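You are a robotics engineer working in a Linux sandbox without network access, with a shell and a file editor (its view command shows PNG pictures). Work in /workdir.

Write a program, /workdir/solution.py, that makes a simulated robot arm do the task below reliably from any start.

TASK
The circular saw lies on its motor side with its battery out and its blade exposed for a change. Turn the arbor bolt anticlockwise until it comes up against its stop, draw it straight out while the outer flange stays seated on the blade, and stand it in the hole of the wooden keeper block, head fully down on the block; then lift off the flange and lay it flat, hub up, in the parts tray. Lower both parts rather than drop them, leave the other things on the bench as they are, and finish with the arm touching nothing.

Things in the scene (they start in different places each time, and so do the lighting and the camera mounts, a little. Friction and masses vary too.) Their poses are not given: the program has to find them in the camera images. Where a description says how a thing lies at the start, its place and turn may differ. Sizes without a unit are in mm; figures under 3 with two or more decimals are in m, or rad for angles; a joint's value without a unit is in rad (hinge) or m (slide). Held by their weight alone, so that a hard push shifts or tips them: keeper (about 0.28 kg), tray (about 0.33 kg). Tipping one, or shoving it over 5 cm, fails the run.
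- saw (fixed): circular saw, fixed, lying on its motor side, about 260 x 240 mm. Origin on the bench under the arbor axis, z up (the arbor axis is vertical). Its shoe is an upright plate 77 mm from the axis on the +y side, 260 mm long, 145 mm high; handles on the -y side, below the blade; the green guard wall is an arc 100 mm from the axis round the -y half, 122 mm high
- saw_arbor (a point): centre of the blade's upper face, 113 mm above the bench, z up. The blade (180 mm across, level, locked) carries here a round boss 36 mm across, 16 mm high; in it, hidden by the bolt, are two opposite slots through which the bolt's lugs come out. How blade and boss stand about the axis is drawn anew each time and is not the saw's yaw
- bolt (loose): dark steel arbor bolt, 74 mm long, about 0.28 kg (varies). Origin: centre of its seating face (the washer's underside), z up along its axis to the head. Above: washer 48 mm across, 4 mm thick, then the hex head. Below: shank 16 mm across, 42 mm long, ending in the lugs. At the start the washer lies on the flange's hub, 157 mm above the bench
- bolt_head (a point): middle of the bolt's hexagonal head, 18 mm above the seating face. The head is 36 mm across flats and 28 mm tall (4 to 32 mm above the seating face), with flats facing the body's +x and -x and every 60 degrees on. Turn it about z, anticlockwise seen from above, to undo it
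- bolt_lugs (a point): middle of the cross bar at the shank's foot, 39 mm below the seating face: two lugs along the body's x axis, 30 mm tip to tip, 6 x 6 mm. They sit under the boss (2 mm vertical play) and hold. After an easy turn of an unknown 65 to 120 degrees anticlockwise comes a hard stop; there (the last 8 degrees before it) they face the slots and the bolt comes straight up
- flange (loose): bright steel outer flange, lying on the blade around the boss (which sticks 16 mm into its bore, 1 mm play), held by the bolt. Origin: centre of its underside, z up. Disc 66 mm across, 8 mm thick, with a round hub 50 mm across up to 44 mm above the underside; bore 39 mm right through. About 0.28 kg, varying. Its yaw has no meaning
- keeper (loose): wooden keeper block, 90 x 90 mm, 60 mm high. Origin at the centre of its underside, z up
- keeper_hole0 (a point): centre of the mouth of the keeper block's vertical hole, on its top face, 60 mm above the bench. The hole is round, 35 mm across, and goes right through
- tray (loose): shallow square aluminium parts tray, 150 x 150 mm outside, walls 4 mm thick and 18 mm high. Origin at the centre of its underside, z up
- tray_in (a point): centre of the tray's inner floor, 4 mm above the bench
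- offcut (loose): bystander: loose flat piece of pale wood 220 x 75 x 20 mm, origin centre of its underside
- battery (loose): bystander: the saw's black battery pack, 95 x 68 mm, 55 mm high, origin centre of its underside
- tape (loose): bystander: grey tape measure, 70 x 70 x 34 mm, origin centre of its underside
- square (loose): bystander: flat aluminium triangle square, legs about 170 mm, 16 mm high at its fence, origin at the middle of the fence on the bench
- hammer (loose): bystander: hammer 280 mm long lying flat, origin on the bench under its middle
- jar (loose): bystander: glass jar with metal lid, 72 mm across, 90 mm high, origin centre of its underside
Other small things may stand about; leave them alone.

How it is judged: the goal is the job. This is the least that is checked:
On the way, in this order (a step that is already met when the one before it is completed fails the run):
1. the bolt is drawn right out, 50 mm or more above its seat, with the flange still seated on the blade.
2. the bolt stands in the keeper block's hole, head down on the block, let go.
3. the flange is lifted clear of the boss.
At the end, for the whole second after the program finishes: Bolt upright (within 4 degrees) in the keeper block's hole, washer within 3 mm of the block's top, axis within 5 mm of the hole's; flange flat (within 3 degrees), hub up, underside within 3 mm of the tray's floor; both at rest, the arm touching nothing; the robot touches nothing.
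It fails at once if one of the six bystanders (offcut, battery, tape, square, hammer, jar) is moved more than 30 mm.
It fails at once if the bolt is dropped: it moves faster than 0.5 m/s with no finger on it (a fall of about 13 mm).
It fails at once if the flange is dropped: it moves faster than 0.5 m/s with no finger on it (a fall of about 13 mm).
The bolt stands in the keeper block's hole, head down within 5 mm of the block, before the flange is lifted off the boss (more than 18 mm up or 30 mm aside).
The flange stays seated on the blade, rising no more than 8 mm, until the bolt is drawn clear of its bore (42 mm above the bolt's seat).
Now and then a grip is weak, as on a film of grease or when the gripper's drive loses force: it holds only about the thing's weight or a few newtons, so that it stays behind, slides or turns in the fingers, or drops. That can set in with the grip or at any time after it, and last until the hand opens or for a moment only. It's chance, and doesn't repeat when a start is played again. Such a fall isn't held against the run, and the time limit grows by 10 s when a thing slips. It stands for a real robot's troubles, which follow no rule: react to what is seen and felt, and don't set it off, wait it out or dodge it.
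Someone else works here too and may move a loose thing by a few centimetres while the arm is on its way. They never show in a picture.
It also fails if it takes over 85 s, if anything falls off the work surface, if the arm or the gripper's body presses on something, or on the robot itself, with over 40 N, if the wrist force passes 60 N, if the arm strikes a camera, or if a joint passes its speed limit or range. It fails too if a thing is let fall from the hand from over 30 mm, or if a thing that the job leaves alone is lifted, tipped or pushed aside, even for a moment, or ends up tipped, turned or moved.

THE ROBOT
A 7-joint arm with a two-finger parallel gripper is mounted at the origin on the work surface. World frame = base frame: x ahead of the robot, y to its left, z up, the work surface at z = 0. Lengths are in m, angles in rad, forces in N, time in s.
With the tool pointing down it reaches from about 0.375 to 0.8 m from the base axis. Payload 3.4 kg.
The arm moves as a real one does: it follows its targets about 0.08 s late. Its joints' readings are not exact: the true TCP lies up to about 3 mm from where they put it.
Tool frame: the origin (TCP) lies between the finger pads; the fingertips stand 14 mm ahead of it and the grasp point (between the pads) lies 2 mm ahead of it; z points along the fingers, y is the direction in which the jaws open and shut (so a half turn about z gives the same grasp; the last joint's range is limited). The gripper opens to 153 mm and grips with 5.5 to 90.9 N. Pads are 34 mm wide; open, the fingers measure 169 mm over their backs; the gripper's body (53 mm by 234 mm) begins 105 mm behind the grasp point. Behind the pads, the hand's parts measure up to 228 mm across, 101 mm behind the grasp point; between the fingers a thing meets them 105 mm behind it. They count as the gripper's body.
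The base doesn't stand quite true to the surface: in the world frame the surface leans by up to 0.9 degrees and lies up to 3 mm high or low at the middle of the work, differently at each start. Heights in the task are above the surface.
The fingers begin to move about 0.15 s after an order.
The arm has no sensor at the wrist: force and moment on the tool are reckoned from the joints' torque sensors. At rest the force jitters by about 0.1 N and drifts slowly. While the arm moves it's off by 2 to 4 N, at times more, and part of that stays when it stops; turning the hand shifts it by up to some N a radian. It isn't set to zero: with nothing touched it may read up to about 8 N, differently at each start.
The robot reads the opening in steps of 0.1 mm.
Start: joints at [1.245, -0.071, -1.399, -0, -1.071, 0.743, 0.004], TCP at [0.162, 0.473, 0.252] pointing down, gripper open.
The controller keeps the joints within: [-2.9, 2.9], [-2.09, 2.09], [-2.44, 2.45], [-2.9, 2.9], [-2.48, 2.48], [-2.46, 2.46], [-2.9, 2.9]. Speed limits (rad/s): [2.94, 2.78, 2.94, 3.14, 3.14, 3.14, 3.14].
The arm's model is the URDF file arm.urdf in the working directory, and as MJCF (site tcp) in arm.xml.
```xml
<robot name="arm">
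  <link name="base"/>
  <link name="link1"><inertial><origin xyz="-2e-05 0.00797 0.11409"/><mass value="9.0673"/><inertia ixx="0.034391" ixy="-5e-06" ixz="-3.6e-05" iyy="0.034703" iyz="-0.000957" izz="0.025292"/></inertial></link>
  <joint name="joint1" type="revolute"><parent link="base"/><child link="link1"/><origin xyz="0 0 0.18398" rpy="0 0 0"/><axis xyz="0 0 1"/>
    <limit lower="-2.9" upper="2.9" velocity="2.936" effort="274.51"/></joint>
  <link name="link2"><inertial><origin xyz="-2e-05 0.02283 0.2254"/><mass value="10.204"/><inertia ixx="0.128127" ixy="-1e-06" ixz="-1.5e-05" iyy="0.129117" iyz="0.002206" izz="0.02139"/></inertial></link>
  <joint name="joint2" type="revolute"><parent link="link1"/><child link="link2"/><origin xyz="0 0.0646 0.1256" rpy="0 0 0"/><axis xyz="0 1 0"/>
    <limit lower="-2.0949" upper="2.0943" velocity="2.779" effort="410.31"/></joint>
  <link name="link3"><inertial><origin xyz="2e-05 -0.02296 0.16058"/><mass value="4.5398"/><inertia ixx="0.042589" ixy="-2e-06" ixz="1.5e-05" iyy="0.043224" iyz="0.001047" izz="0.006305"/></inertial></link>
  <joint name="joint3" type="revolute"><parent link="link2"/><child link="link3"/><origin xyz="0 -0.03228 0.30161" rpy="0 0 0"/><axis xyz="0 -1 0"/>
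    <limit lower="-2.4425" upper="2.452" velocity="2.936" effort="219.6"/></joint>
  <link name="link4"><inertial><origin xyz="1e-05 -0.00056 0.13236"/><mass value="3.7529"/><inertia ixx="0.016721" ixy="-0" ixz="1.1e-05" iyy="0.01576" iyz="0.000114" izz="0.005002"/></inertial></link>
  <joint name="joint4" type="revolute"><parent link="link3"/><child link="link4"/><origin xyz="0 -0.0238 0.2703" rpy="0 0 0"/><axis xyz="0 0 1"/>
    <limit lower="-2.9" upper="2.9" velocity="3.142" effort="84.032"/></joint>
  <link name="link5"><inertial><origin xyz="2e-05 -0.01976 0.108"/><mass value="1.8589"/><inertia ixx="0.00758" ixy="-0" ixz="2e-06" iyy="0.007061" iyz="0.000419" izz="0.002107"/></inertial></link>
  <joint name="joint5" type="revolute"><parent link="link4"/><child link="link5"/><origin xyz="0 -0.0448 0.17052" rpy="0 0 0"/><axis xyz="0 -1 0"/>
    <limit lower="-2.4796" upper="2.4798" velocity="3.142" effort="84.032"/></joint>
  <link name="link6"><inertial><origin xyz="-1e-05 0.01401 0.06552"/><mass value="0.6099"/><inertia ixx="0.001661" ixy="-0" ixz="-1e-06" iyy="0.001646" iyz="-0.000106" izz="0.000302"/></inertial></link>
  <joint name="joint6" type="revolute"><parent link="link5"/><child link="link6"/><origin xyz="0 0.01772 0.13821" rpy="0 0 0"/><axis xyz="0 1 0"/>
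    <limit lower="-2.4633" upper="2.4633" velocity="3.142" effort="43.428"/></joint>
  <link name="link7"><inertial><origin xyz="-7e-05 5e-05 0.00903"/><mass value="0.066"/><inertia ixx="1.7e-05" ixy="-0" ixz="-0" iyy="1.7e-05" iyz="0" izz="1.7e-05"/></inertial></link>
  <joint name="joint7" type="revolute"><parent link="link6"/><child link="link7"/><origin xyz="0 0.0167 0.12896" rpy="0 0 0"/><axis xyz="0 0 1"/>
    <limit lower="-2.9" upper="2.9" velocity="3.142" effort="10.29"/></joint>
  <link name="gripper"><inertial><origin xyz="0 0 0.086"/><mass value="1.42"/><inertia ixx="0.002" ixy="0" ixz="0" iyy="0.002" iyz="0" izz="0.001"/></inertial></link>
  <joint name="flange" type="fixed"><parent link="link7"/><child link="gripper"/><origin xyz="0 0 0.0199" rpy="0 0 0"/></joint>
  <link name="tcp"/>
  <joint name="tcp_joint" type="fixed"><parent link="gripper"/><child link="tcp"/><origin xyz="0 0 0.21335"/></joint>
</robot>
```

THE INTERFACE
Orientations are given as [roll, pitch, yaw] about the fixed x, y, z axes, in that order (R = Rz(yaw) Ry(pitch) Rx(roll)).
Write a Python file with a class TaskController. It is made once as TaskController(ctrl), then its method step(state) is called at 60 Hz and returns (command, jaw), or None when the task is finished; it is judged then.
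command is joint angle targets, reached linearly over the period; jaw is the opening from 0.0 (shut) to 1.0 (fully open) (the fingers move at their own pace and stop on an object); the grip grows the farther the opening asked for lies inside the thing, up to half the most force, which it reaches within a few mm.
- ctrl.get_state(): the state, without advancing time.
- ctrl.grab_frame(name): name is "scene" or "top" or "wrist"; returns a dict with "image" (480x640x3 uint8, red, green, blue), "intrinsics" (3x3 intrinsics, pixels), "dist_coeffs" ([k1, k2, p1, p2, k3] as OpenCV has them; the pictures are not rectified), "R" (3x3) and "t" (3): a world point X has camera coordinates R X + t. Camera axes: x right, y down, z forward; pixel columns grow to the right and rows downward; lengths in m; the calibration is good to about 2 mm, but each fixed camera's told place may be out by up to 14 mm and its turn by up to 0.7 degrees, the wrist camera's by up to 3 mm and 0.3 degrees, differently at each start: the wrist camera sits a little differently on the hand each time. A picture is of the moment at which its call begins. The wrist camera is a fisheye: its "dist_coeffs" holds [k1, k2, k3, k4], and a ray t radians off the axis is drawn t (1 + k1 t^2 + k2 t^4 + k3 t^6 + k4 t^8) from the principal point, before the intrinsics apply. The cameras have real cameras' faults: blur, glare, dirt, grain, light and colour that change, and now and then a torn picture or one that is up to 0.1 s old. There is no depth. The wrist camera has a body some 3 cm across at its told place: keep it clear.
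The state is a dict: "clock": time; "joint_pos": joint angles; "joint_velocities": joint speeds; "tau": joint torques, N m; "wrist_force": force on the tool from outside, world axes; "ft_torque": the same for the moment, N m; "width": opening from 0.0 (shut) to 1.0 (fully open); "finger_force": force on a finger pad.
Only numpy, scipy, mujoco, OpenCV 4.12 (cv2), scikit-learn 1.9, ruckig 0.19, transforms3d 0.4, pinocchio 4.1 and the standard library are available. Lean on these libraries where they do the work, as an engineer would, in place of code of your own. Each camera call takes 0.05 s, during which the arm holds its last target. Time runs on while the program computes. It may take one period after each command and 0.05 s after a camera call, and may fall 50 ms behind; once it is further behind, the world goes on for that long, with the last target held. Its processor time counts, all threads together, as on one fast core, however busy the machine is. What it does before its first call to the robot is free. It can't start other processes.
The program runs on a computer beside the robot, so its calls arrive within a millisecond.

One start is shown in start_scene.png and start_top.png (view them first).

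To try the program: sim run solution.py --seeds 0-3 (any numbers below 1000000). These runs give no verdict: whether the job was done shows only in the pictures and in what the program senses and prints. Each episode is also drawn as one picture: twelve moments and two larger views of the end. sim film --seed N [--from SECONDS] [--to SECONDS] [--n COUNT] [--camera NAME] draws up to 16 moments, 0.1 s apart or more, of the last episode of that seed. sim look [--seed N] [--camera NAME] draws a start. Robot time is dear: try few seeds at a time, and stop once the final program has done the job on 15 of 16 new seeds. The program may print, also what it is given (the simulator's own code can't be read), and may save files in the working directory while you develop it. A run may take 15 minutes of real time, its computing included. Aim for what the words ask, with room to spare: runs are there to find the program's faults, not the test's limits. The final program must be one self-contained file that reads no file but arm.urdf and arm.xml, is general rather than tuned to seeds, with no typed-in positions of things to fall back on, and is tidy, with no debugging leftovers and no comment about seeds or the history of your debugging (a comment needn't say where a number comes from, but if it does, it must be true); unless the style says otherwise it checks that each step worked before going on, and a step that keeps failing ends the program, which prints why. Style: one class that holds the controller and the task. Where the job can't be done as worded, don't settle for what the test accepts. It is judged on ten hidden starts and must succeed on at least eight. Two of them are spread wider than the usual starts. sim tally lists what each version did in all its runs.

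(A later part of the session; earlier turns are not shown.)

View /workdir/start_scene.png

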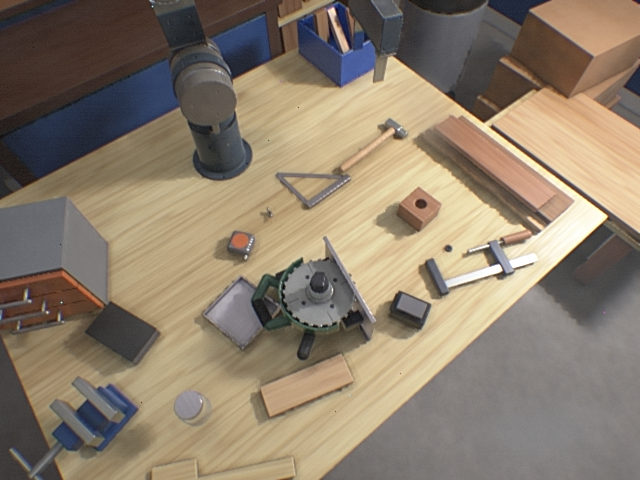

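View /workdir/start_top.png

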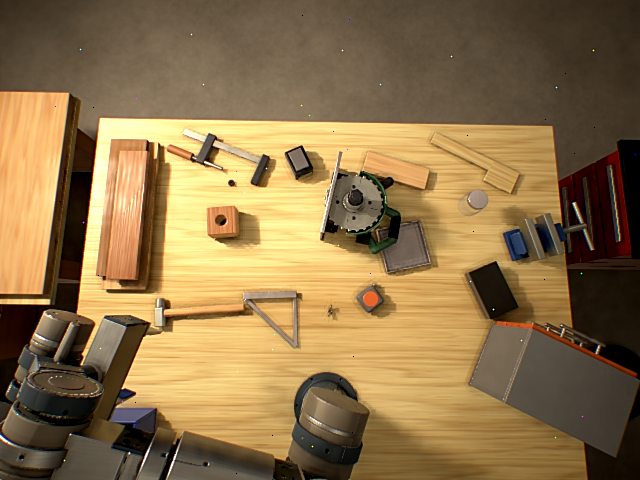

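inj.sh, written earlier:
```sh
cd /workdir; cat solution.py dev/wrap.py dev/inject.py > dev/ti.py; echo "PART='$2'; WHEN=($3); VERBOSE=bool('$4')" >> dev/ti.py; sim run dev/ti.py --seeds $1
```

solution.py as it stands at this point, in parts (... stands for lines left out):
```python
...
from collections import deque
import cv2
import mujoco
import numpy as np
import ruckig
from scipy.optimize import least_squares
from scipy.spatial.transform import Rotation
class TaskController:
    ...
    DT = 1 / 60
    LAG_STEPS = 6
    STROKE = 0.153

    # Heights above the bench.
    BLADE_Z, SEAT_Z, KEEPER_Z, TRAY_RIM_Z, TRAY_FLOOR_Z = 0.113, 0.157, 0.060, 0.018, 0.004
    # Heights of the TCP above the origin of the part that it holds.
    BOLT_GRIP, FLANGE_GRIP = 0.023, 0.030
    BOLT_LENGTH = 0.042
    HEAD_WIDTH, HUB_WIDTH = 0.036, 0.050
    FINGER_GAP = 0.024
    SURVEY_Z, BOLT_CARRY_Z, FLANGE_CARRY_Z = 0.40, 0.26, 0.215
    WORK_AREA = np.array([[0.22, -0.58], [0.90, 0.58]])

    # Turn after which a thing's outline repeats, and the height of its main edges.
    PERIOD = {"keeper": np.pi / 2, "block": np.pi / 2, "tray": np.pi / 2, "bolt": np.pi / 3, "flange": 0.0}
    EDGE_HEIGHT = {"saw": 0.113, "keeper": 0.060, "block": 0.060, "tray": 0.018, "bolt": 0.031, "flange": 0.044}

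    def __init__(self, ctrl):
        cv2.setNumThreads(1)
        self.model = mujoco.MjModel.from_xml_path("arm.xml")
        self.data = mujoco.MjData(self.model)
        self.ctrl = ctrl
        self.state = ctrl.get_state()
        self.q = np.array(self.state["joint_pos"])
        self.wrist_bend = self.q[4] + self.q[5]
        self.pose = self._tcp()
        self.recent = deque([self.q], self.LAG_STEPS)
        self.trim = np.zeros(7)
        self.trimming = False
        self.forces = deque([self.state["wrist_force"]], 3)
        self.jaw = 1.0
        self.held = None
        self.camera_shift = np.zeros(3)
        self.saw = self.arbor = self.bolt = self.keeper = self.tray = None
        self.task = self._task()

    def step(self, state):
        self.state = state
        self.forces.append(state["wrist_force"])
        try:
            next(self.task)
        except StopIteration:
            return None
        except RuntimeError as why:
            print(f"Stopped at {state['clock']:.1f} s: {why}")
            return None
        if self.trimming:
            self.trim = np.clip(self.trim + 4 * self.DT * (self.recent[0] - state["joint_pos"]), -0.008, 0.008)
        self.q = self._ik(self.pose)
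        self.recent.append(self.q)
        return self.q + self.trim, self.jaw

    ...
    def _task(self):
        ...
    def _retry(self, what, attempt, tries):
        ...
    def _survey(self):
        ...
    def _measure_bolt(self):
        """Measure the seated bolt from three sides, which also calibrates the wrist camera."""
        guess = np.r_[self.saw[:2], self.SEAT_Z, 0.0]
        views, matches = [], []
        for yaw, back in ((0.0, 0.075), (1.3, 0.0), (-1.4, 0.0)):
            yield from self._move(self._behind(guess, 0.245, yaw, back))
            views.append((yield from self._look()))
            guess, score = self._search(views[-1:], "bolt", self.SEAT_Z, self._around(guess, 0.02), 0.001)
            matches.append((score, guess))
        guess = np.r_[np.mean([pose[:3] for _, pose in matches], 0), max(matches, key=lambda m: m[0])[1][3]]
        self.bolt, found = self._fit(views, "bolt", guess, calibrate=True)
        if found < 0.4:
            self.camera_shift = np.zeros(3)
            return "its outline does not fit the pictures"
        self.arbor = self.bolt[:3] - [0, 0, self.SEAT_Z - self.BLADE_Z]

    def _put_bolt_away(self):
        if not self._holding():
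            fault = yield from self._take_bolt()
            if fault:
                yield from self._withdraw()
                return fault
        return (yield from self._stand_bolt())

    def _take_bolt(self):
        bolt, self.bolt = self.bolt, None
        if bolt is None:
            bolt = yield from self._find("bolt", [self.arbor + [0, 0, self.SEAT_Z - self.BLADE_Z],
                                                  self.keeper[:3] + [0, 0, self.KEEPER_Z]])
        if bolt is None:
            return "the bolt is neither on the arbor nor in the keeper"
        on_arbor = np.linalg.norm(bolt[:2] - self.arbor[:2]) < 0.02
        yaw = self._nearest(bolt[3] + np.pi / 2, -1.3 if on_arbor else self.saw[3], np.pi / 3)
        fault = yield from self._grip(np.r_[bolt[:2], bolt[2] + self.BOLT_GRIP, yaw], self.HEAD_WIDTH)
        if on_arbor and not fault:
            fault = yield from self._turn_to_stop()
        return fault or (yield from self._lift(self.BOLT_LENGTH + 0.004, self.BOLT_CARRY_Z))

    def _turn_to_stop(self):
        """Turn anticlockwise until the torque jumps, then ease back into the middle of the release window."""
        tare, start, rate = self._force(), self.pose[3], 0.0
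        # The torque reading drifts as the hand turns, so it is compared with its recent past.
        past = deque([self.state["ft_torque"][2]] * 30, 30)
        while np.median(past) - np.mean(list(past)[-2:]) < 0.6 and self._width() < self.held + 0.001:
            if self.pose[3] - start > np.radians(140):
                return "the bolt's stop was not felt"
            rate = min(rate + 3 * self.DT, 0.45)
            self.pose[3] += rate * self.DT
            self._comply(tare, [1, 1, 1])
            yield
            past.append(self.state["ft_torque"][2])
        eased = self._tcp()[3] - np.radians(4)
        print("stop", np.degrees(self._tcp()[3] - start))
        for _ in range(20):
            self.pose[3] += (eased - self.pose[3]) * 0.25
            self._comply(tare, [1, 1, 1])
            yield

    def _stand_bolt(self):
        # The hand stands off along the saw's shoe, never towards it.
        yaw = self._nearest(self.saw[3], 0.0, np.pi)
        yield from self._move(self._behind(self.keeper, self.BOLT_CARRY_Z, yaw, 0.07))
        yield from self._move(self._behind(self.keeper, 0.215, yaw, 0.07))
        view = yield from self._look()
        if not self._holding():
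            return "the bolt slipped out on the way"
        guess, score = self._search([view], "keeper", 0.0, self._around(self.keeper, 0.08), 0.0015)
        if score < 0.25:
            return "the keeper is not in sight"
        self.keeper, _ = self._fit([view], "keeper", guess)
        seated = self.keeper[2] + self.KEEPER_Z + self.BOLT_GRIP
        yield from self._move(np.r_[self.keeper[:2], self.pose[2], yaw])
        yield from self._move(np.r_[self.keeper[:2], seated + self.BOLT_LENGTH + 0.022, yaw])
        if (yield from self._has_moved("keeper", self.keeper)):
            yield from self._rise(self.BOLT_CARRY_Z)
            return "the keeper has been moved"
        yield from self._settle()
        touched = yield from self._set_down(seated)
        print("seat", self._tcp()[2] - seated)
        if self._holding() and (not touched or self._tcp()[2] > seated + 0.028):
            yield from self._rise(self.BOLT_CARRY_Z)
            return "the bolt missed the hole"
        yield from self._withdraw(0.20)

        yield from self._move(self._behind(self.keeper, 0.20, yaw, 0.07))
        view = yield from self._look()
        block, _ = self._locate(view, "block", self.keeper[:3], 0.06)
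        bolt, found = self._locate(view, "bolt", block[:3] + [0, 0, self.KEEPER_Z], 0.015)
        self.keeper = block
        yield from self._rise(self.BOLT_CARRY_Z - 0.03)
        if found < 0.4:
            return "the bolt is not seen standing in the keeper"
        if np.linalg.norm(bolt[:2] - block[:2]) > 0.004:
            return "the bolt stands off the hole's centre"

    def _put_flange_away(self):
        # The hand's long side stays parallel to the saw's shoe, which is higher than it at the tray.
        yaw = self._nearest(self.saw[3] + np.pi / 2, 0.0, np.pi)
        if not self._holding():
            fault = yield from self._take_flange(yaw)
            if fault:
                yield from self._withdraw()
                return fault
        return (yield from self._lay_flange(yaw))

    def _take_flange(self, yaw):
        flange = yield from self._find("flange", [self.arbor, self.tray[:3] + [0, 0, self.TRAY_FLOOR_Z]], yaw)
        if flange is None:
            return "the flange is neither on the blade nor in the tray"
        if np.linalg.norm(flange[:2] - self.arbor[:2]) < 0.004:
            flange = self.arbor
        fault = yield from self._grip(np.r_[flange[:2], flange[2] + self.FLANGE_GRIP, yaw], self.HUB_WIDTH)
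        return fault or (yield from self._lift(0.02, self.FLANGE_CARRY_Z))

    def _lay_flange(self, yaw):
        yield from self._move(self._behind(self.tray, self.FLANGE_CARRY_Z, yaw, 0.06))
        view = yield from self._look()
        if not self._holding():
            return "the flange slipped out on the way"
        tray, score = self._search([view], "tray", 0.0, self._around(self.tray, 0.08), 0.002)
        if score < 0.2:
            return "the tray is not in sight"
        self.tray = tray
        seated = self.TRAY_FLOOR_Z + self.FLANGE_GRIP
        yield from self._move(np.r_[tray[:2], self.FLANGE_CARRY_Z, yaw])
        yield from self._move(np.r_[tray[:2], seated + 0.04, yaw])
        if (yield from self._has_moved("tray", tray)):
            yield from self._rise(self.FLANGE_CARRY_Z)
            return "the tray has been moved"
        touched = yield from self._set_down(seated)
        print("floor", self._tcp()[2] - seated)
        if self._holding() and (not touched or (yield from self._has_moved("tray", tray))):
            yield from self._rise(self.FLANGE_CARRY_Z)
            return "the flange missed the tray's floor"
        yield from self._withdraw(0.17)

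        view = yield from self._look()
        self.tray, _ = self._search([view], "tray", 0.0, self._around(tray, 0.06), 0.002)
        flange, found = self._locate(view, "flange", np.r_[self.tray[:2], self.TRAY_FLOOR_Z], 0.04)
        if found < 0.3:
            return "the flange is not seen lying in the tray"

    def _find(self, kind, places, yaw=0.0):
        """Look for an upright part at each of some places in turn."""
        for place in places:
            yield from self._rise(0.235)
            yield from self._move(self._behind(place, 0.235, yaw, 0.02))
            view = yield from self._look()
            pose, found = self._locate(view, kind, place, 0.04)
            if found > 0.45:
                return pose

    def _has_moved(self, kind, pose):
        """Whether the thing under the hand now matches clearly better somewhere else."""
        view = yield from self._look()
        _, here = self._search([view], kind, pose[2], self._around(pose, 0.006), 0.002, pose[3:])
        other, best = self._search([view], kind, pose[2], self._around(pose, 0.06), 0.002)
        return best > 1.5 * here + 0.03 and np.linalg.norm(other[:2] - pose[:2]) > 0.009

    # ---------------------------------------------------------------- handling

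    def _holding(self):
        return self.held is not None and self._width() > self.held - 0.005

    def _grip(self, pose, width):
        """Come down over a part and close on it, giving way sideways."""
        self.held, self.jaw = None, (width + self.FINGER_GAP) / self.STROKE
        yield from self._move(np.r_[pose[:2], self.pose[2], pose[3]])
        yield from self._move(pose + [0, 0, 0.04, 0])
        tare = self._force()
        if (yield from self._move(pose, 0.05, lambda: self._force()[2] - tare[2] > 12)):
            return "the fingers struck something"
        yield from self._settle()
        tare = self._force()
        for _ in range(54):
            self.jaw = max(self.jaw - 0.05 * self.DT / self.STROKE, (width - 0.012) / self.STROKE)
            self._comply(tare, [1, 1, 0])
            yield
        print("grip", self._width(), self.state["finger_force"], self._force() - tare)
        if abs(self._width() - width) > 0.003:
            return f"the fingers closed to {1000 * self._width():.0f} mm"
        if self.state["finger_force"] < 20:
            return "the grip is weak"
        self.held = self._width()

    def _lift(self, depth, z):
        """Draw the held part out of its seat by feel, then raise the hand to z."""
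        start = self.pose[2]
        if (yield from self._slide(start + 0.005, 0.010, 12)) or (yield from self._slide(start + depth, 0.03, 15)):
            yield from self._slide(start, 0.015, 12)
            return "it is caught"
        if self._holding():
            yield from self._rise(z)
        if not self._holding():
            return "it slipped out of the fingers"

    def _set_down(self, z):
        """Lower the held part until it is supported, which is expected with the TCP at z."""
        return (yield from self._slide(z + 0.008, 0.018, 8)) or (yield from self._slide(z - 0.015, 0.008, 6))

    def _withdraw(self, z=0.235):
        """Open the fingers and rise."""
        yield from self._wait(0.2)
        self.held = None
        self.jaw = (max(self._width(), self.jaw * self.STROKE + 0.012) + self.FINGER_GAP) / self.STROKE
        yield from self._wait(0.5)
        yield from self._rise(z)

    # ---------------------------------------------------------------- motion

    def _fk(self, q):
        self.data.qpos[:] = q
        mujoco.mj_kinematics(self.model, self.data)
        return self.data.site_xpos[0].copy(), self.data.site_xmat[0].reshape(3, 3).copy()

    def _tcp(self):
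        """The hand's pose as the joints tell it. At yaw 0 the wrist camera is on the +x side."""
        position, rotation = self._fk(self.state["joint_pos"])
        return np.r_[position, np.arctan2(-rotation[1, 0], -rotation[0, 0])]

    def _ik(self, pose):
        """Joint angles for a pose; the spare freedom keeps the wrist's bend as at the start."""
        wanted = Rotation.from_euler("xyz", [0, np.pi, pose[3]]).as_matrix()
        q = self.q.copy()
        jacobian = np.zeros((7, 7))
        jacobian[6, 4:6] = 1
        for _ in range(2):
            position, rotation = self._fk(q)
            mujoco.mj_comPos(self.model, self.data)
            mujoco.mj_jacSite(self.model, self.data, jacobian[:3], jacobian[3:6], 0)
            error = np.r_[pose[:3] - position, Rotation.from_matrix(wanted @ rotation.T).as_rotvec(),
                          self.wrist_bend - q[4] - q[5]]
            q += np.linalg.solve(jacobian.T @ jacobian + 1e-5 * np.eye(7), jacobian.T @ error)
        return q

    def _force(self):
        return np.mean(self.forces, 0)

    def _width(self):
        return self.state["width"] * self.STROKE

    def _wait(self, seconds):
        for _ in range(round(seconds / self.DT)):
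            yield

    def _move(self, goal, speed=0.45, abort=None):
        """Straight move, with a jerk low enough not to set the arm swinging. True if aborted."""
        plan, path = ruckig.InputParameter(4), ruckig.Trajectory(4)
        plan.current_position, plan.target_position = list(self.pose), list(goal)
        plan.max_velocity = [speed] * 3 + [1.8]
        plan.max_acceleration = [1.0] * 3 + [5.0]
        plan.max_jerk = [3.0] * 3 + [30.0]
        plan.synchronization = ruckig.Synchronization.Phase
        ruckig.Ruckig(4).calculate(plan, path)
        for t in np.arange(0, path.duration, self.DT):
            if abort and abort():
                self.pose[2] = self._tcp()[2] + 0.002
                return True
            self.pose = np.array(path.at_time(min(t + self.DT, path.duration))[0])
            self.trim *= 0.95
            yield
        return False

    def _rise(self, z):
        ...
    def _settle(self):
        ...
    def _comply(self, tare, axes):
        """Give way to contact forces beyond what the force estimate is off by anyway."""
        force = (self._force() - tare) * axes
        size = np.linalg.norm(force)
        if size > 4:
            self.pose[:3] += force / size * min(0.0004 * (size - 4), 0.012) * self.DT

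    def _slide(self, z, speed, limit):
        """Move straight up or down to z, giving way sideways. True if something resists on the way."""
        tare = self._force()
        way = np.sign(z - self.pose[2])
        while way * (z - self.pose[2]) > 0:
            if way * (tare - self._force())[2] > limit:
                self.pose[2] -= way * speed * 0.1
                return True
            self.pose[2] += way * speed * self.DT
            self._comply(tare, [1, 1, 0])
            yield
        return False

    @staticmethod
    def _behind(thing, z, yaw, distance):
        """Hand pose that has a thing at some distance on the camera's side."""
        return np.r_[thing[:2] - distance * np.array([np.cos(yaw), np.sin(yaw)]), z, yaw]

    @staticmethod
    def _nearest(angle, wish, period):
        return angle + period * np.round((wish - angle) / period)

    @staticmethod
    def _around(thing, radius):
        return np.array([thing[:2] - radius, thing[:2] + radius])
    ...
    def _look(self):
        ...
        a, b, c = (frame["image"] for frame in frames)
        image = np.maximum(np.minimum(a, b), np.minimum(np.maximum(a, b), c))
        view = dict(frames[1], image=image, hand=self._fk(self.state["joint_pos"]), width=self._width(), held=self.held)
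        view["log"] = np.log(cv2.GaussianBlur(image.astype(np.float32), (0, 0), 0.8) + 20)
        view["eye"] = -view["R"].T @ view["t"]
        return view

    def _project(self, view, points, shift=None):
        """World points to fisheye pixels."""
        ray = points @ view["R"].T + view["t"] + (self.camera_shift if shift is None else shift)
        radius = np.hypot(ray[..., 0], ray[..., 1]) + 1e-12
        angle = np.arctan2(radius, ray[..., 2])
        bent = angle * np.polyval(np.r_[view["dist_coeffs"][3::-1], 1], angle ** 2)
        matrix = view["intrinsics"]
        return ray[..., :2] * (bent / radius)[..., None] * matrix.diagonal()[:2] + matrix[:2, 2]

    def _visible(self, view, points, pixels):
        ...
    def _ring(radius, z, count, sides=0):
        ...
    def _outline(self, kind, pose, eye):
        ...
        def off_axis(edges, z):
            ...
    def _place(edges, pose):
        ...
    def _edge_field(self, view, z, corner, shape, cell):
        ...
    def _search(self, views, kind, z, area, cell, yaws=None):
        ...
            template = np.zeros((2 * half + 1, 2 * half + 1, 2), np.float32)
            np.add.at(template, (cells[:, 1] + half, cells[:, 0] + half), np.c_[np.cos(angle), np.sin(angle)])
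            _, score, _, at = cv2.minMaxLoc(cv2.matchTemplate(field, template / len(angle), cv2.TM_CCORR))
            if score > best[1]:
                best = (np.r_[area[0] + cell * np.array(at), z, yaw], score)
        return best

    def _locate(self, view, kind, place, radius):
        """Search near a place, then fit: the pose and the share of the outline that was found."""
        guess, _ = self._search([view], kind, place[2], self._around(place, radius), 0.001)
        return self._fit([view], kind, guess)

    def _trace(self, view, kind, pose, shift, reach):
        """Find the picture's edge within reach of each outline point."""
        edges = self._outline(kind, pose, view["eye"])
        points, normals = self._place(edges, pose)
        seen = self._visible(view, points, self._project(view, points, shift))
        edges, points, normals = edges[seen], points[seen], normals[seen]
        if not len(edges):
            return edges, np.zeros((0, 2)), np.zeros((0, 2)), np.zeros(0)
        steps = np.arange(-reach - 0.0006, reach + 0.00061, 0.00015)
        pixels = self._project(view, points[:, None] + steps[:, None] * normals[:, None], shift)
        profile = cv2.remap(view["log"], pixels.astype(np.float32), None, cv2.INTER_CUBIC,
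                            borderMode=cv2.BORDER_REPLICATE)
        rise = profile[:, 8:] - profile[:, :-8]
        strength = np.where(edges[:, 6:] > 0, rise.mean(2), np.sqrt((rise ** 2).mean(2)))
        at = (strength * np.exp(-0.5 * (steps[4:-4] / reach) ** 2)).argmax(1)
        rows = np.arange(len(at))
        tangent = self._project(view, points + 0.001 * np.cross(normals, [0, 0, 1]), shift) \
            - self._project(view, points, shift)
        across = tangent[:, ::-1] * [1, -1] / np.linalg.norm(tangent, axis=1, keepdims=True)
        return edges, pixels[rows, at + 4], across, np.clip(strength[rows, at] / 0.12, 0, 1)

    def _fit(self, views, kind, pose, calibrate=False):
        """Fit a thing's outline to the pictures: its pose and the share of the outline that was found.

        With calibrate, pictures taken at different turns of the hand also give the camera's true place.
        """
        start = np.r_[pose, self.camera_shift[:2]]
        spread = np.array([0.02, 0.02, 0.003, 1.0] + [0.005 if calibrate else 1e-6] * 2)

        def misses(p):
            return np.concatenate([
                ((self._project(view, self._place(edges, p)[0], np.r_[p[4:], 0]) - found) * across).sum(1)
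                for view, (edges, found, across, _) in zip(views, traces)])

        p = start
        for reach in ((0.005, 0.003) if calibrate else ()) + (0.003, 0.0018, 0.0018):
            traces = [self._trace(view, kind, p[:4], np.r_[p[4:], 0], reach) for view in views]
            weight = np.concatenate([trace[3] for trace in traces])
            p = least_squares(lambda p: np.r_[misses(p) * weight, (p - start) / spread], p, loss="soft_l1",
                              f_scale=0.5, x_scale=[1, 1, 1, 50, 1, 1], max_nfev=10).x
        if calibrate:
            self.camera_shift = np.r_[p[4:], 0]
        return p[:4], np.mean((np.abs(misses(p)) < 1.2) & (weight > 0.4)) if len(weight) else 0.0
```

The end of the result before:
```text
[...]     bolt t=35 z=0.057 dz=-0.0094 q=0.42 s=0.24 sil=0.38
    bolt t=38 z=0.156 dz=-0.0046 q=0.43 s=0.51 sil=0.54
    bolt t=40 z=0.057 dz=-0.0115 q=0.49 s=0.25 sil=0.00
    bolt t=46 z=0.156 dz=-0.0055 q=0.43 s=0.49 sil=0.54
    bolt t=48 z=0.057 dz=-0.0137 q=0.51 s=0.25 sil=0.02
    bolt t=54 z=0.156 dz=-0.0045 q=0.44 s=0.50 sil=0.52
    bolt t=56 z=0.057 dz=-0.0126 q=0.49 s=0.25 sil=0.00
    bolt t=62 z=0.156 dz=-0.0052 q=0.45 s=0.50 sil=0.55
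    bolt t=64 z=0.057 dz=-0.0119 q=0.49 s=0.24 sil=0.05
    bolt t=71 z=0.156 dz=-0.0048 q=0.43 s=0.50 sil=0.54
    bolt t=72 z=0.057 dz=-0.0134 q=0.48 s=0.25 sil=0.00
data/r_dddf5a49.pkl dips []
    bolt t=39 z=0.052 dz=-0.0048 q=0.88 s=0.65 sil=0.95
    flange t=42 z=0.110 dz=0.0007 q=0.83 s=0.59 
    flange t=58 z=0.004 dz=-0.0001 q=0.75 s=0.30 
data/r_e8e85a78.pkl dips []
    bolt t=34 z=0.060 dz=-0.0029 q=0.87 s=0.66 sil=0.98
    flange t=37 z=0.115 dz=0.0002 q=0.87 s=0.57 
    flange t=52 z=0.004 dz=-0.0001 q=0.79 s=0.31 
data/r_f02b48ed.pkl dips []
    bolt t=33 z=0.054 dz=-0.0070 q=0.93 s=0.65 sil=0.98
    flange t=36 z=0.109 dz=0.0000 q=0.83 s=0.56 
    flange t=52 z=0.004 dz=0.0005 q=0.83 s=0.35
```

```bash
cd /workdir; python - <<'E'
s=open('solution.py').read()
a=s.index("    def _put_bolt_away(self):"); b=s.index("    # ---------------------------------------------------------------- motion")
s=s[:a]+'''    def _put_bolt_away(self):
        if not self._holding():
            fault = yield from self._take_bolt()
            if fault:
                yield from self._withdraw()
                return fault
        return (yield from self._stand_bolt()) or (yield from self._check_bolt())

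    def _take_bolt(self):
        bolt, self.bolt = self.bolt, None
        if bolt is None:
            bolt = yield from self._find_bolt()
        on_arbor = np.linalg.norm(bolt[:2] - self.arbor[:2]) < 0.02
        # On the arbor the grip starts well clockwise, which leaves the last joint room for the turn.
        yaw = self._nearest(bolt[3] + np.pi / 2, -1.3 if on_arbor else self._along_shoe(), np.pi / 3)
        fault = yield from self._grip(np.r_[bolt[:2], bolt[2] + self.BOLT_GRIP, yaw], self.HEAD_WIDTH)
        if on_arbor and not fault:
            fault = yield from self._turn_to_stop()
        return fault or (yield from self._lift(self.BOLT_LENGTH + 0.004, self.BOLT_CARRY_Z))

    def _find_bolt(self):
        """Look for the bolt where it can stand upright, nearest place first."""
        places = [self.arbor + [0, 0, self.SEAT_Z - self.BLADE_Z], self.keeper[:3] + [0, 0, self.KEEPER_Z]]
        for place in sorted(places, key=lambda p: np.linalg.norm(p[:2] - self.pose[:2])):
            view = yield from self._look_at(place, self._nearest(0.0, self.pose[3], 0.1), 0.02)
            bolt = self._see_bolt(view, place, 0.05)
            if bolt is not None:
                return bolt
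        raise RuntimeError("the bolt is lost: it stands neither on the arbor nor in the keeper")

    def _turn_to_stop(self):
        """Turn anticlockwise until the torque jumps, then ease back into the middle of the release window."""
        tare, start, rate = self._force(), self.pose[3], 0.0
        # The torque reading drifts as the hand turns, so it is compared with its recent past.
        past = deque([self.state["ft_torque"][2]] * 30, 30)
        while np.median(past) - (past[-1] + past[-2]) / 2 < 0.6 and self._width() < self.held + 0.001:
            if not self._firm():
                return "the grip went weak in the turn"
            if self.pose[3] - start > np.radians(140):
                return "the bolt's stop was not felt"
            rate = min(rate + 3 * self.DT, 0.45)
            self.pose[3] += rate * self.DT
            self._comply(tare, [1, 1, 1])
            yield
            past.append(self.state["ft_torque"][2])
        eased = self._tcp()[3] - np.radians(4)
        for _ in range(20):
            self.pose[3] += (eased - self.pose[3]) * 0.25
            self._comply(tare, [1, 1, 1])
            yield

    def _stand_bolt(self):
        yaw = self._along_shoe()
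        yield from self._move(self._behind(self.keeper, self.BOLT_CARRY_Z, yaw, 0.07))
        yield from self._move(self._behind(self.keeper, 0.215, yaw, 0.07))
        view = yield from self._look()
        if not self._holding():
            return "the bolt slipped out on the way"
        guess, score = self._search([view], "keeper", 0.0, self._around(self.keeper, 0.08), 0.0015)
        if score < 0.25:
            yield from self._rise(self.BOLT_CARRY_Z)
            return "the keeper is not in sight"
        self.keeper, _ = self._fit([view], "keeper", guess, z_spread=0.003)
        seated = self.keeper[2] + self.KEEPER_Z + self.BOLT_GRIP
        yield from self._move(np.r_[self.keeper[:2], self.pose[2], yaw])
        yield from self._move(np.r_[self.keeper[:2], seated + self.BOLT_LENGTH + 0.024, yaw])
        # If the lugs land on the block, as when the bolt has shifted in the fingers, feel around for the hole.
        for ahead, aside in ((0, 0), (3, 0), (-3, 0), (0, 3), (0, -3), (6, 0), (-6, 0)):
            if (yield from self._has_moved("keeper", self.keeper, 0.009)):
                yield from self._rise(self.BOLT_CARRY_Z)
                return "the keeper has been moved"
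            shift = Rotation.from_euler("z", yaw).apply([ahead / 1000, aside / 1000, 0])
            yield from self._move(np.r_[self.keeper[:2] + shift[:2], self.pose[2:]])
            yield from self._settle()
            touched = yield from self._set_down(seated)
            if not self._holding() or (touched and self._tcp()[2] < seated + 0.028):
                yield from self._withdraw(0.20)
                return None
            if not touched:
                break
            yield from self._rise(self.pose[2] + 0.006)
        yield from self._rise(self.BOLT_CARRY_Z)
        return "the bolt missed the hole"

    def _check_bolt(self):
        yield from self._move(self._behind(self.keeper, self.pose[2], self.pose[3], 0.07))
        view = yield from self._look()
        guess, _ = self._search([view], "block", self.keeper[2], self._around(self.keeper, 0.06), 0.0015)
        self.keeper, _ = self._fit([view], "block", guess, z_spread=0.003)
        bolt = self._see_bolt(view, self.keeper[:3] + [0, 0, self.KEEPER_Z], 0.015)
        if bolt is None:
            return "the bolt is not seen standing in the keeper"
        if np.linalg.norm(bolt[:2] - self.keeper[:2]) > 0.004:
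            return "the bolt stands off the hole's centre"

    def _put_flange_away(self):
        # The hand's long side stays parallel to the saw's shoe, which rises above it at the tray.
        yaw = self._nearest(self.saw[3] + np.pi / 2, 0.0, np.pi)
        if not self._holding():
            flange = yield from self._find_flange(yaw)
            fault = yield from self._grip(np.r_[flange[:2], flange[2] + self.FLANGE_GRIP, yaw], self.HUB_WIDTH)
            fault = fault or (yield from self._lift(0.02, self.FLANGE_CARRY_Z))
            if fault:
                yield from self._withdraw()
                return fault
        return (yield from self._lay_flange(yaw)) or (yield from self._check_flange())

    def _find_flange(self, yaw):
        """Look for the flange, hub up: around where it left the fingers, on the arbor and in the tray."""
        places = [(self.arbor, 0.01), (np.r_[self.tray[:2], self.TRAY_FLOOR_Z], 0.09)]
        if self.flange_last_held is not None:
            distance = np.linalg.norm(self.flange_last_held - self.arbor[:2])
            if distance > 0.01:
                places.insert(0, (np.r_[self.flange_last_held, 0.0], 0.13))
            if distance < 0.12:
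                places.insert(0, (self.arbor, 0.07))
        for place, radius in places:
            view = yield from self._look_at(place, yaw, min(radius, 0.06))
            flange = self._see_flange(view, place, radius)
            if flange is None:
                continue
            if np.linalg.norm(flange[:2] - self.arbor[:2]) < 0.004:
                return self.arbor
            # Off the boss its height is not known: a second picture gives it.
            second = yield from self._look_at(flange, yaw, 0.0)
            flange, found = self._fit([view, second], "flange", flange, z_spread=0.01, rough=True)
            if found > 0.35:
                return flange
        raise RuntimeError("the flange is lost: it is not seen lying hub up")

    def _lay_flange(self, yaw):
        yield from self._move(self._behind(self.tray, self.FLANGE_CARRY_Z, yaw, 0.09))
        view = yield from self._look()
        if not self._holding():
            return "the flange slipped out on the way"
        tray, score = self._search([view], "tray", 0.0, self._around(self.tray, 0.08), 0.002)
        if score < 0.2:
            return "the tray is not in sight"
        self.tray = tray
        seated = self.TRAY_FLOOR_Z + self.FLANGE_GRIP
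        yield from self._move(np.r_[tray[:2], self.FLANGE_CARRY_Z, yaw])
        yield from self._move(np.r_[tray[:2], seated + 0.04, yaw])
        if (yield from self._has_moved("tray", tray, 0.018)):
            yield from self._rise(self.FLANGE_CARRY_Z)
            return "the tray has been moved"
        touched = yield from self._set_down(seated)
        if self._holding() and (not touched or (yield from self._has_moved("tray", tray, 0.025))):
            yield from self._rise(self.FLANGE_CARRY_Z)
            return "the flange missed the tray's floor"
        yield from self._withdraw(0.17)

    def _check_flange(self):
        view = yield from self._look()
        self.tray, _ = self._search([view], "tray", 0.0, self._around(self.tray, 0.06), 0.002)
        flange = self._see_flange(view, np.r_[self.tray[:2], self.TRAY_FLOOR_Z], 0.055)
        if flange is None:
            return "the flange is not seen lying in the tray"
        if np.abs(Rotation.from_euler("z", -self.tray[3]).apply(flange[:3] - self.tray[:3])[:2]).max() > 0.040:
            return "the flange lies on the tray's rim"

    # ---------------------------------------------------------------- handling

    def _holding(self):
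        return self.held is not None and self._width() > self.held - 0.005

    def _firm(self):
        """A grip that goes weak shows as a fall in the force on the pads."""
        return self.state["finger_force"] > max(20, 0.95 * self.full_grip)

    def _grip(self, pose, width):
        """Come down over a part and close on it, giving way sideways; close afresh if the grip is weak."""
        opened = (width + self.FINGER_GAP) / self.STROKE
        self.held, self.jaw = None, opened
        yield from self._move(np.r_[pose[:2], self.pose[2], pose[3]])
        yield from self._move(pose + [0, 0, 0.035, 0])
        if (yield from self._slide(pose[2], 0.028, 10)):
            return "the fingers struck something"
        yield from self._settle()
        for _ in range(3):
            tare, forces = self._force(), []
            for _ in range(63):
                self.jaw = max(self.jaw - 0.05 * self.DT / self.STROKE, (width - self.SQUEEZE) / self.STROKE)
                self._comply(tare, [1, 1, 0])
                yield
                forces.append(self.state["finger_force"])
            self.full_grip = sorted(forces)[-6]
            if abs(self._width() - width) > 0.003:
                return f"the fingers closed to {1000 * self._width():.0f} mm"
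            if self._firm():
                self.held = self._width()
                return None
            print(f"At {self.state['clock']:.1f} s the grip is weak: gripping afresh")
            self.jaw = opened
            yield from self._wait(0.5)
        return "the grip stays weak"

    def _lift(self, depth, z):
        """Draw the held part out of its seat by feel, then raise the hand to z. Put it back if that goes wrong."""
        start = self.pose[2]
        for rise, speed in ((0.005, 0.010), (depth, 0.03)):
            caught = yield from self._slide(start + rise, speed, 12, self._firm)
            if not self._holding():
                return "it slipped out of the fingers"
            if caught or not self._firm():
                fault = "it is caught" if caught else "the grip went weak in the lift"
                yield from self._slide(start, 0.02, 8)
                return fault
        yield from self._rise(z)
        if not self._holding():
            return "it slipped out of the fingers"

    def _set_down(self, z):
        """Lower the held part until it is supported, which is expected with the TCP at z."""
        if self.pose[2] > z + 0.008 and (yield from self._slide(z + 0.008, 0.018, 7, self._holding)):
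            return True
        return (yield from self._slide(z - 0.022, 0.008, 6, self._holding))

    def _withdraw(self, z=CLEAR_Z):
        """Open the fingers and rise."""
        yield from self._wait(0.2)
        self.held = None
        if self.jaw * self.STROKE < self._width() + 0.005 and self._width() < self.HEAD_WIDTH + self.FINGER_GAP - 0.002:
            self.jaw = (max(self._width(), self.HEAD_WIDTH) + self.FINGER_GAP) / self.STROKE
        yield from self._wait(0.5)
        yield from self._rise(z)

    def _along_shoe(self):
        """The hand's yaw at which standing back from a thing moves it along the saw's shoe, not towards it."""
        return self._nearest(self.saw[3], 0.0, np.pi)

'''+s[b:]
s=s.replace('''        self.held = None
        if self.jaw * self.STROKE < self._width() + 0.005 and self._width() < self.HEAD_WIDTH + self.FINGER_GAP - 0.002:
            self.jaw = (max(self._width(), self.HEAD_WIDTH) + self.FINGER_GAP) / self.STROKE
''','''        self.held, self.jaw = None, max(self.opened, self.state["width"] + 0.03)
''').replace('''        opened = (width + self.FINGER_GAP) / self.STROKE
        self.held, self.jaw = None, opened''','''        self.held = None
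        self.jaw = self.opened = (width + self.FINGER_GAP) / self.STROKE''').replace("self.jaw = opened\n","self.jaw = self.opened\n")
s=s.replace("self._nearest(0.0, self.pose[3], 0.1)","self.pose[3]")
s=s.replace('''        self.jaw = 1.0
        self.held = None
''','''        self.jaw = self.opened = 1.0
        self.held = None  # width of the part in the fingers
        self.full_grip = 0.0
        self.flange_last_held = None
''')
s=s.replace('''        self.forces.append(state["wrist_force"])
''','''        self.forces.append(state["wrist_force"])
        if self._holding() and self.held > self.HUB_WIDTH - 0.005:
            self.flange_last_held = self.pose[:2].copy()
''')
s=s.replace("    FINGER_GAP = 0.024\n    SURVEY_Z, BOLT_CARRY_Z, FLANGE_CARRY_Z = 0.40, 0.26, 0.215","    # How much wider than a part the fingers open, and how much narrower they are told to close.\n    FINGER_GAP, SQUEEZE = 0.024, 0.012\n    SURVEY_Z, CLEAR_Z, BOLT_CARRY_Z, FLANGE_CARRY_Z = 0.40, 0.235, 0.26, 0.215")
a=s.index("    def _move("); b=s.index("    def _rise")
s=s[:a]+'''    def _move(self, goal):
        """Straight move, with a jerk low enough not to set the arm swinging."""
        plan, path = ruckig.InputParameter(4), ruckig.Trajectory(4)
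        plan.current_position, plan.target_position = list(self.pose), list(goal)
        plan.max_velocity = [0.45] * 3 + [1.8]
        plan.max_acceleration = [1.0] * 3 + [5.0]
        plan.max_jerk = [3.0] * 3 + [30.0]
        plan.synchronization = ruckig.Synchronization.Phase
        ruckig.Ruckig(4).calculate(plan, path)
        for t in np.arange(0, path.duration, self.DT):
            self.pose = np.array(path.at_time(min(t + self.DT, path.duration))[0])
            self.trim *= 0.95
            yield

'''+s[b:]
a=s.index("    def _slide("); b=s.index("    @staticmethod\n    def _behind")
s=s[:a]+'''    def _slide(self, z, speed, limit, go_on=lambda: True):
        """Creep straight up or down to z, giving way sideways. True if something resists on the way.

        The force reading wanders, so a contact is a quick change by limit, or a much larger slow one.
        """
        tare, way = self._force(), np.sign(z - self.pose[2])
        past = deque([0.0], 20)
        while way * (z - self.pose[2]) > 0 and go_on():
            resistance = way * (tare - self._force())[2]
            if resistance - past[0] > limit or resistance > limit + 8:
                self.pose[2] -= way * speed * self.LAG_STEPS * self.DT
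                return True
            past.append(resistance)
            self.pose[2] += way * speed * self.DT
            self._comply(tare, [1, 1, 0])
            yield
        return False

'''+s[b:]
a=s.index("    def _locate("); b=s.index("    def _trace")
s=s[:a]+s[b:]
s=s.replace('''    def _project(self''','''    def _look_at(self, place, yaw, back):
        yield from self._rise(self.CLEAR_Z)
        yield from self._move(self._behind(place, self.CLEAR_Z, yaw, back))
        return (yield from self._look())

    def _has_moved(self, kind, pose, tolerance):
        """Whether the thing under the hand now matches clearly better somewhere else."""
        view = yield from self._look()
        _, here = self._search([view], kind, pose[2], self._around(pose, 0.006), 0.002, pose[3:])
        other, best = self._search([view], kind, pose[2], self._around(pose, 0.06), 0.002)
        return best > 1.5 * here + 0.03 and np.linalg.norm(other[:2] - pose[:2]) > tolerance

    def _see_bolt(self, view, place, radius):
        """The upright bolt's pose near a place, or None. Its dark silhouette tells it from an empty hole."""
        guess, _ = self._search([view], "bolt", place[2], self._around(place, radius), 0.001)
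        pose, _ = self._fit([view], "bolt", guess)
        edges, _, _, strength = self._trace(view, "bolt", pose, self.camera_shift, 0.0012)
        silhouette = strength[edges[:, 6] > 0]
        return pose if len(silhouette) > 20 and np.mean(silhouette > 0.8) > 0.72 else None

    def _see_flange(self, view, place, radius):
        """The pose of the flange, hub up, near a place, or None."""
        guess, score = self._search([view], "flange", place[2], self._around(place, radius), 0.001)
        pose, found = self._fit([view], "flange", guess)
        return pose if score > 0.22 and found > 0.35 else None

    def _project(self''',1)
s=s.replace("def _fit(self, views, kind, pose, calibrate=False):","def _fit(self, views, kind, pose, z_spread=0.0001, rough=False, calibrate=False):").replace("[0.02, 0.02, 0.003, 1.0]","[0.02, 0.02, z_spread, 1.0]").replace("if calibrate else ()) +","if rough else ()) +").replace('guess, calibrate=True)','guess, z_spread=0.003, rough=True, calibrate=True)')
s=s.replace("        With calibrate, pictures","        z_spread is how far the given height may be out; rough widens the search for the edges.\n        With calibrate, pictures")
open('solution.py','w').write(s)
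E
sh dev/inj.sh 0,1,3,5 flange 0.0,3 v | grep -v -E "search (saw|keeper|bolt|block)|fit (keeper|bolt|block)"
```

```text
seed 0: ran (86.11 s, 0.81 s of it while the program computed)
  peaks (forces smoothed over 0.04 s; joint_speed as a share of its limit): {'wrist_N': 27.03, 'joint_speed': 0.81}
  printed:
    key bb6caf39
       5.3 search tray 3 [ 0.541  -0.382   0.      0.0873] s=0.69
       37.8 search flange 1 [ 0.5069 -0.0998  0.1132  0.    ] s=0.56
       37.8 fit flange 1 [ 0.5075 -0.1001  0.1132  0.2161] q=0.74 
    drop at 45.382443208205665
       45.5 search tray 1 [ 0.541  -0.382   0.      0.0873] s=0.76
       48.0 search tray 1 [ 0.541  -0.382   0.      0.0873] s=0.30
       48.0 search tray 1 [ 0.541  -0.382   0.      0.0873] s=0.35
       50.2 search tray 1 [ 0.541  -0.384   0.      0.0873] s=0.55
       50.2 search flange 1 [ 0.579 -0.334  0.004  0.   ] s=0.25
       50.2 fit flange 1 [ 0.5788 -0.3333  0.004  -0.0411] q=0.28 
    At 50.2 s, trying to put the flange in the tray: the flange is not seen lying in the tray
       52.6 search flange 1 [ 0.4815 -0.5582  0.      0.    ] s=0.33
       52.6 fit flange 1 [ 0.4811 -0.5588  0.     -0.0004] q=0.49 
       53.8 fit flange 2 [ 0.482  -0.5554  0.0125  0.0257] q=0.42 [0.0001 0.0025 0.    ]
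    At 58.4 s, trying to put the flange in the tray: the fingers struck something
       59.4 search flange 1 [ 0.4815 -0.5582  0.      0.    ] s=0.34
       59.4 fit flange 1 [ 0.4814 -0.5586  0.     -0.0002] q=0.39 
       60.5 fit flange 2 [ 0.4818 -0.5563  0.0077 -0.0056] q=0.39 [0.0001 0.0025 0.    ]
    At 64.9 s, trying to put the flange in the tray: the fingers struck something
       66.0 search flange 1 [ 0.4815 -0.5582  0.      0.    ] s=0.35
       66.0 fit flange 1 [ 0.4812 -0.5585  0.      0.    ] q=0.42 
       67.1 fit flange 2 [ 0.4818 -0.5556  0.0091  0.1543] q=0.42 [0.0001 0.0025 0.    ]
    At 71.6 s, trying to put the flange in the tray: the fingers struck something
       72.6 search flange 1 [ 0.4815 -0.5582  0.      0.    ] s=0.35
       72.6 fit flange 1 [ 0.4813 -0.5585  0.     -0.0003] q=0.43 
       73.8 fit flange 2 [ 0.4816 -0.5562  0.0077  0.0011] q=0.43 [0.0001 0.0025 0.    ]
    At 78.2 s, trying to put the flange in the tray: the fingers struck something
       79.2 search flange 1 [ 0.4815 -0.5582  0.      0.    ] s=0.35
       79.2 fit flange 1 [ 0.4815 -0.5587  0.     -0.0001] q=0.46 
       80.4 fit flange 2 [ 0.482  -0.5561  0.0087  0.0021] q=0.39 [0.0001 0.0025 0.    ]
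    At 84.8 s, trying to put the flange in the tray: the fingers struck something
    Stopped at 84.8 s: could not put the flange in the tray: the fingers struck something
seed 1: ran (80.83 s, 0.82 s of it while the program computed)
  peaks (forces smoothed over 0.04 s; joint_speed as a share of its limit): {'wrist_N': 30.03, 'joint_speed': 0.72}
  printed:
    key 515cfb12
       5.3 search tray 3 [0.529  0.377  0.     0.2618] s=0.65
       37.0 search flange 1 [ 0.4875 -0.0931  0.1123  0.    ] s=0.49
       37.0 fit flange 1 [ 0.4872 -0.0929  0.1123  0.217 ] q=0.91 
    drop at 43.34040559517096
    At 45.2 s, trying to put the flange in the tray: the flange slipped out on the way
       47.7 search flange 1 [0.4679 0.1342 0.     0.    ] s=0.56
       47.7 fit flange 1 [ 0.4666  0.1343  0.     -0.0717] q=0.90 
       48.9 fit flange 2 [ 0.4662  0.1344 -0.0038 -0.1643] q=0.92 [-0.0024  0.002   0.    ]
    At 53.6 s, trying to put the flange in the tray: the fingers struck something
       54.7 search flange 1 [0.4679 0.1332 0.     0.    ] s=0.56
       54.7 fit flange 1 [ 0.4668  0.1339 -0.     -0.0951] q=0.86 
       55.9 fit flange 2 [ 0.4662  0.1345 -0.0027 -0.1312] q=0.91 [-0.0024  0.002   0.    ]
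    At 60.7 s, trying to put the flange in the tray: the fingers struck something
       61.8 search flange 1 [0.4679 0.1342 0.     0.    ] s=0.56
       61.8 fit flange 1 [ 0.4667  0.1343  0.     -0.1053] q=0.88 
       63.0 fit flange 2 [ 0.4663  0.1345 -0.0029 -0.1539] q=0.92 [-0.0024  0.002   0.    ]
       71.2 search tray 1 [0.533  0.383  0.     0.2618] s=0.79
       73.7 search tray 1 [0.533  0.383  0.     0.2618] s=0.28
       73.7 search tray 1 [0.533  0.383  0.     0.2618] s=0.32
       77.1 search tray 1 [0.533  0.383  0.     0.2618] s=0.24
       77.1 search tray 1 [0.533  0.383  0.     0.2618] s=0.29
       79.4 search tray 1 [0.531  0.377  0.     0.3491] s=0.48
       79.4 search flange 1 [0.534 0.382 0.004 0.   ] s=0.43
       79.4 fit flange 1 [0.5337 0.3822 0.004  0.2204] q=0.85 
    Done at 79.4 s
seed 3: ran (58.32 s, 0.82 s of it while the program computed)
  peaks (forces smoothed over 0.04 s; joint_speed as a share of its limit): {'wrist_N': 8.74, 'joint_speed': 0.57}; upsets: ['keeper was moved 25 mm at 30.8 s']
  printed:
    key c15e4135
       5.3 search tray 3 [ 0.55  -0.226  0.     1.309] s=0.60
    At 16.0 s the grip is weak: gripping afresh
    At 19.4 s, trying to put the bolt in the keeper: the grip went weak in the turn
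       44.9 search flange 1 [0.6258 0.0142 0.1124 0.    ] s=0.52
       44.9 fit flange 1 [0.6261 0.0138 0.1124 0.2137] q=0.83 
    drop at 53.58799180002967
       52.2 search tray 1 [ 0.552 -0.228  0.     1.309] s=0.72
       54.8 search tray 1 [ 0.55  -0.228  0.     1.309] s=0.28
       54.8 search tray 1 [ 0.55  -0.228  0.     1.309] s=0.34
       56.9 search tray 1 [ 0.55  -0.228  0.     1.309] s=0.59
       56.9 search flange 1 [ 0.575 -0.265  0.004  0.   ] s=0.48
       56.9 fit flange 1 [ 0.5755 -0.2653  0.004   0.1827] q=0.79 
    Done at 56.9 s
seed 5: ran (62.63 s, 0.85 s of it while the program computed)
  peaks (forces smoothed over 0.04 s; joint_speed as a share of its limit): {'wrist_N': 7.16, 'joint_speed': 0.75}
  printed:
    key 95298c52
       5.3 search tray 3 [ 0.544 -0.406  0.     1.309] s=0.69
       36.5 search flange 1 [0.4965 0.0732 0.1113 0.    ] s=0.46
       36.5 fit flange 1 [0.4957 0.073  0.1113 0.253 ] q=0.85 
    drop at 43.34328370444375
    At 44.7 s, trying to put the flange in the tray: the flange slipped out on the way
       46.5 search flange 1 [ 0.5956 -0.3771  0.      0.    ] s=0.23
       46.5 fit flange 1 [ 0.5957 -0.3769  0.      0.0009] q=0.40 
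       47.9 fit flange 2 [ 0.5963 -0.3768 -0.0006  0.0436] q=0.36 [ 0.0004 -0.0017  0.    ]
    At 54.1 s, trying to put the flange in the tray: the fingers closed to 38 mm
       55.3 search flange 1 [ 0.4946 -0.4351  0.      0.    ] s=0.24
       55.3 fit flange 1 [ 0.4941 -0.4356  0.      0.    ] q=0.32 
       57.6 search flange 1 [0.4955 0.0762 0.1113 0.    ] s=0.30
       57.6 fit flange 1 [ 0.4951  0.076   0.1113 -0.164 ] q=0.34 
       60.0 search flange 1 [ 0.575 -0.458  0.004  0.   ] s=0.24
       60.0 fit flange 1 [ 0.5753 -0.4601  0.004  -0.0007] q=0.35 
       61.2 fit flange 2 [ 0.5767 -0.465  -0.0115  0.0002] q=0.34 [ 0.0004 -0.0017  0.    ]
    Stopped at 61.2 s: the flange is lost: it is not seen lying hub up
seed 0 drawn, picture: /workdir/pics/film_28_0.png
seed 1 drawn, picture: /workdir/pics/film_28_1.png
seed 3 drawn, picture: /workdir/pics/film_28_3.png
seed 5 drawn, picture: /workdir/pics/film_28_5.png
4 run
```

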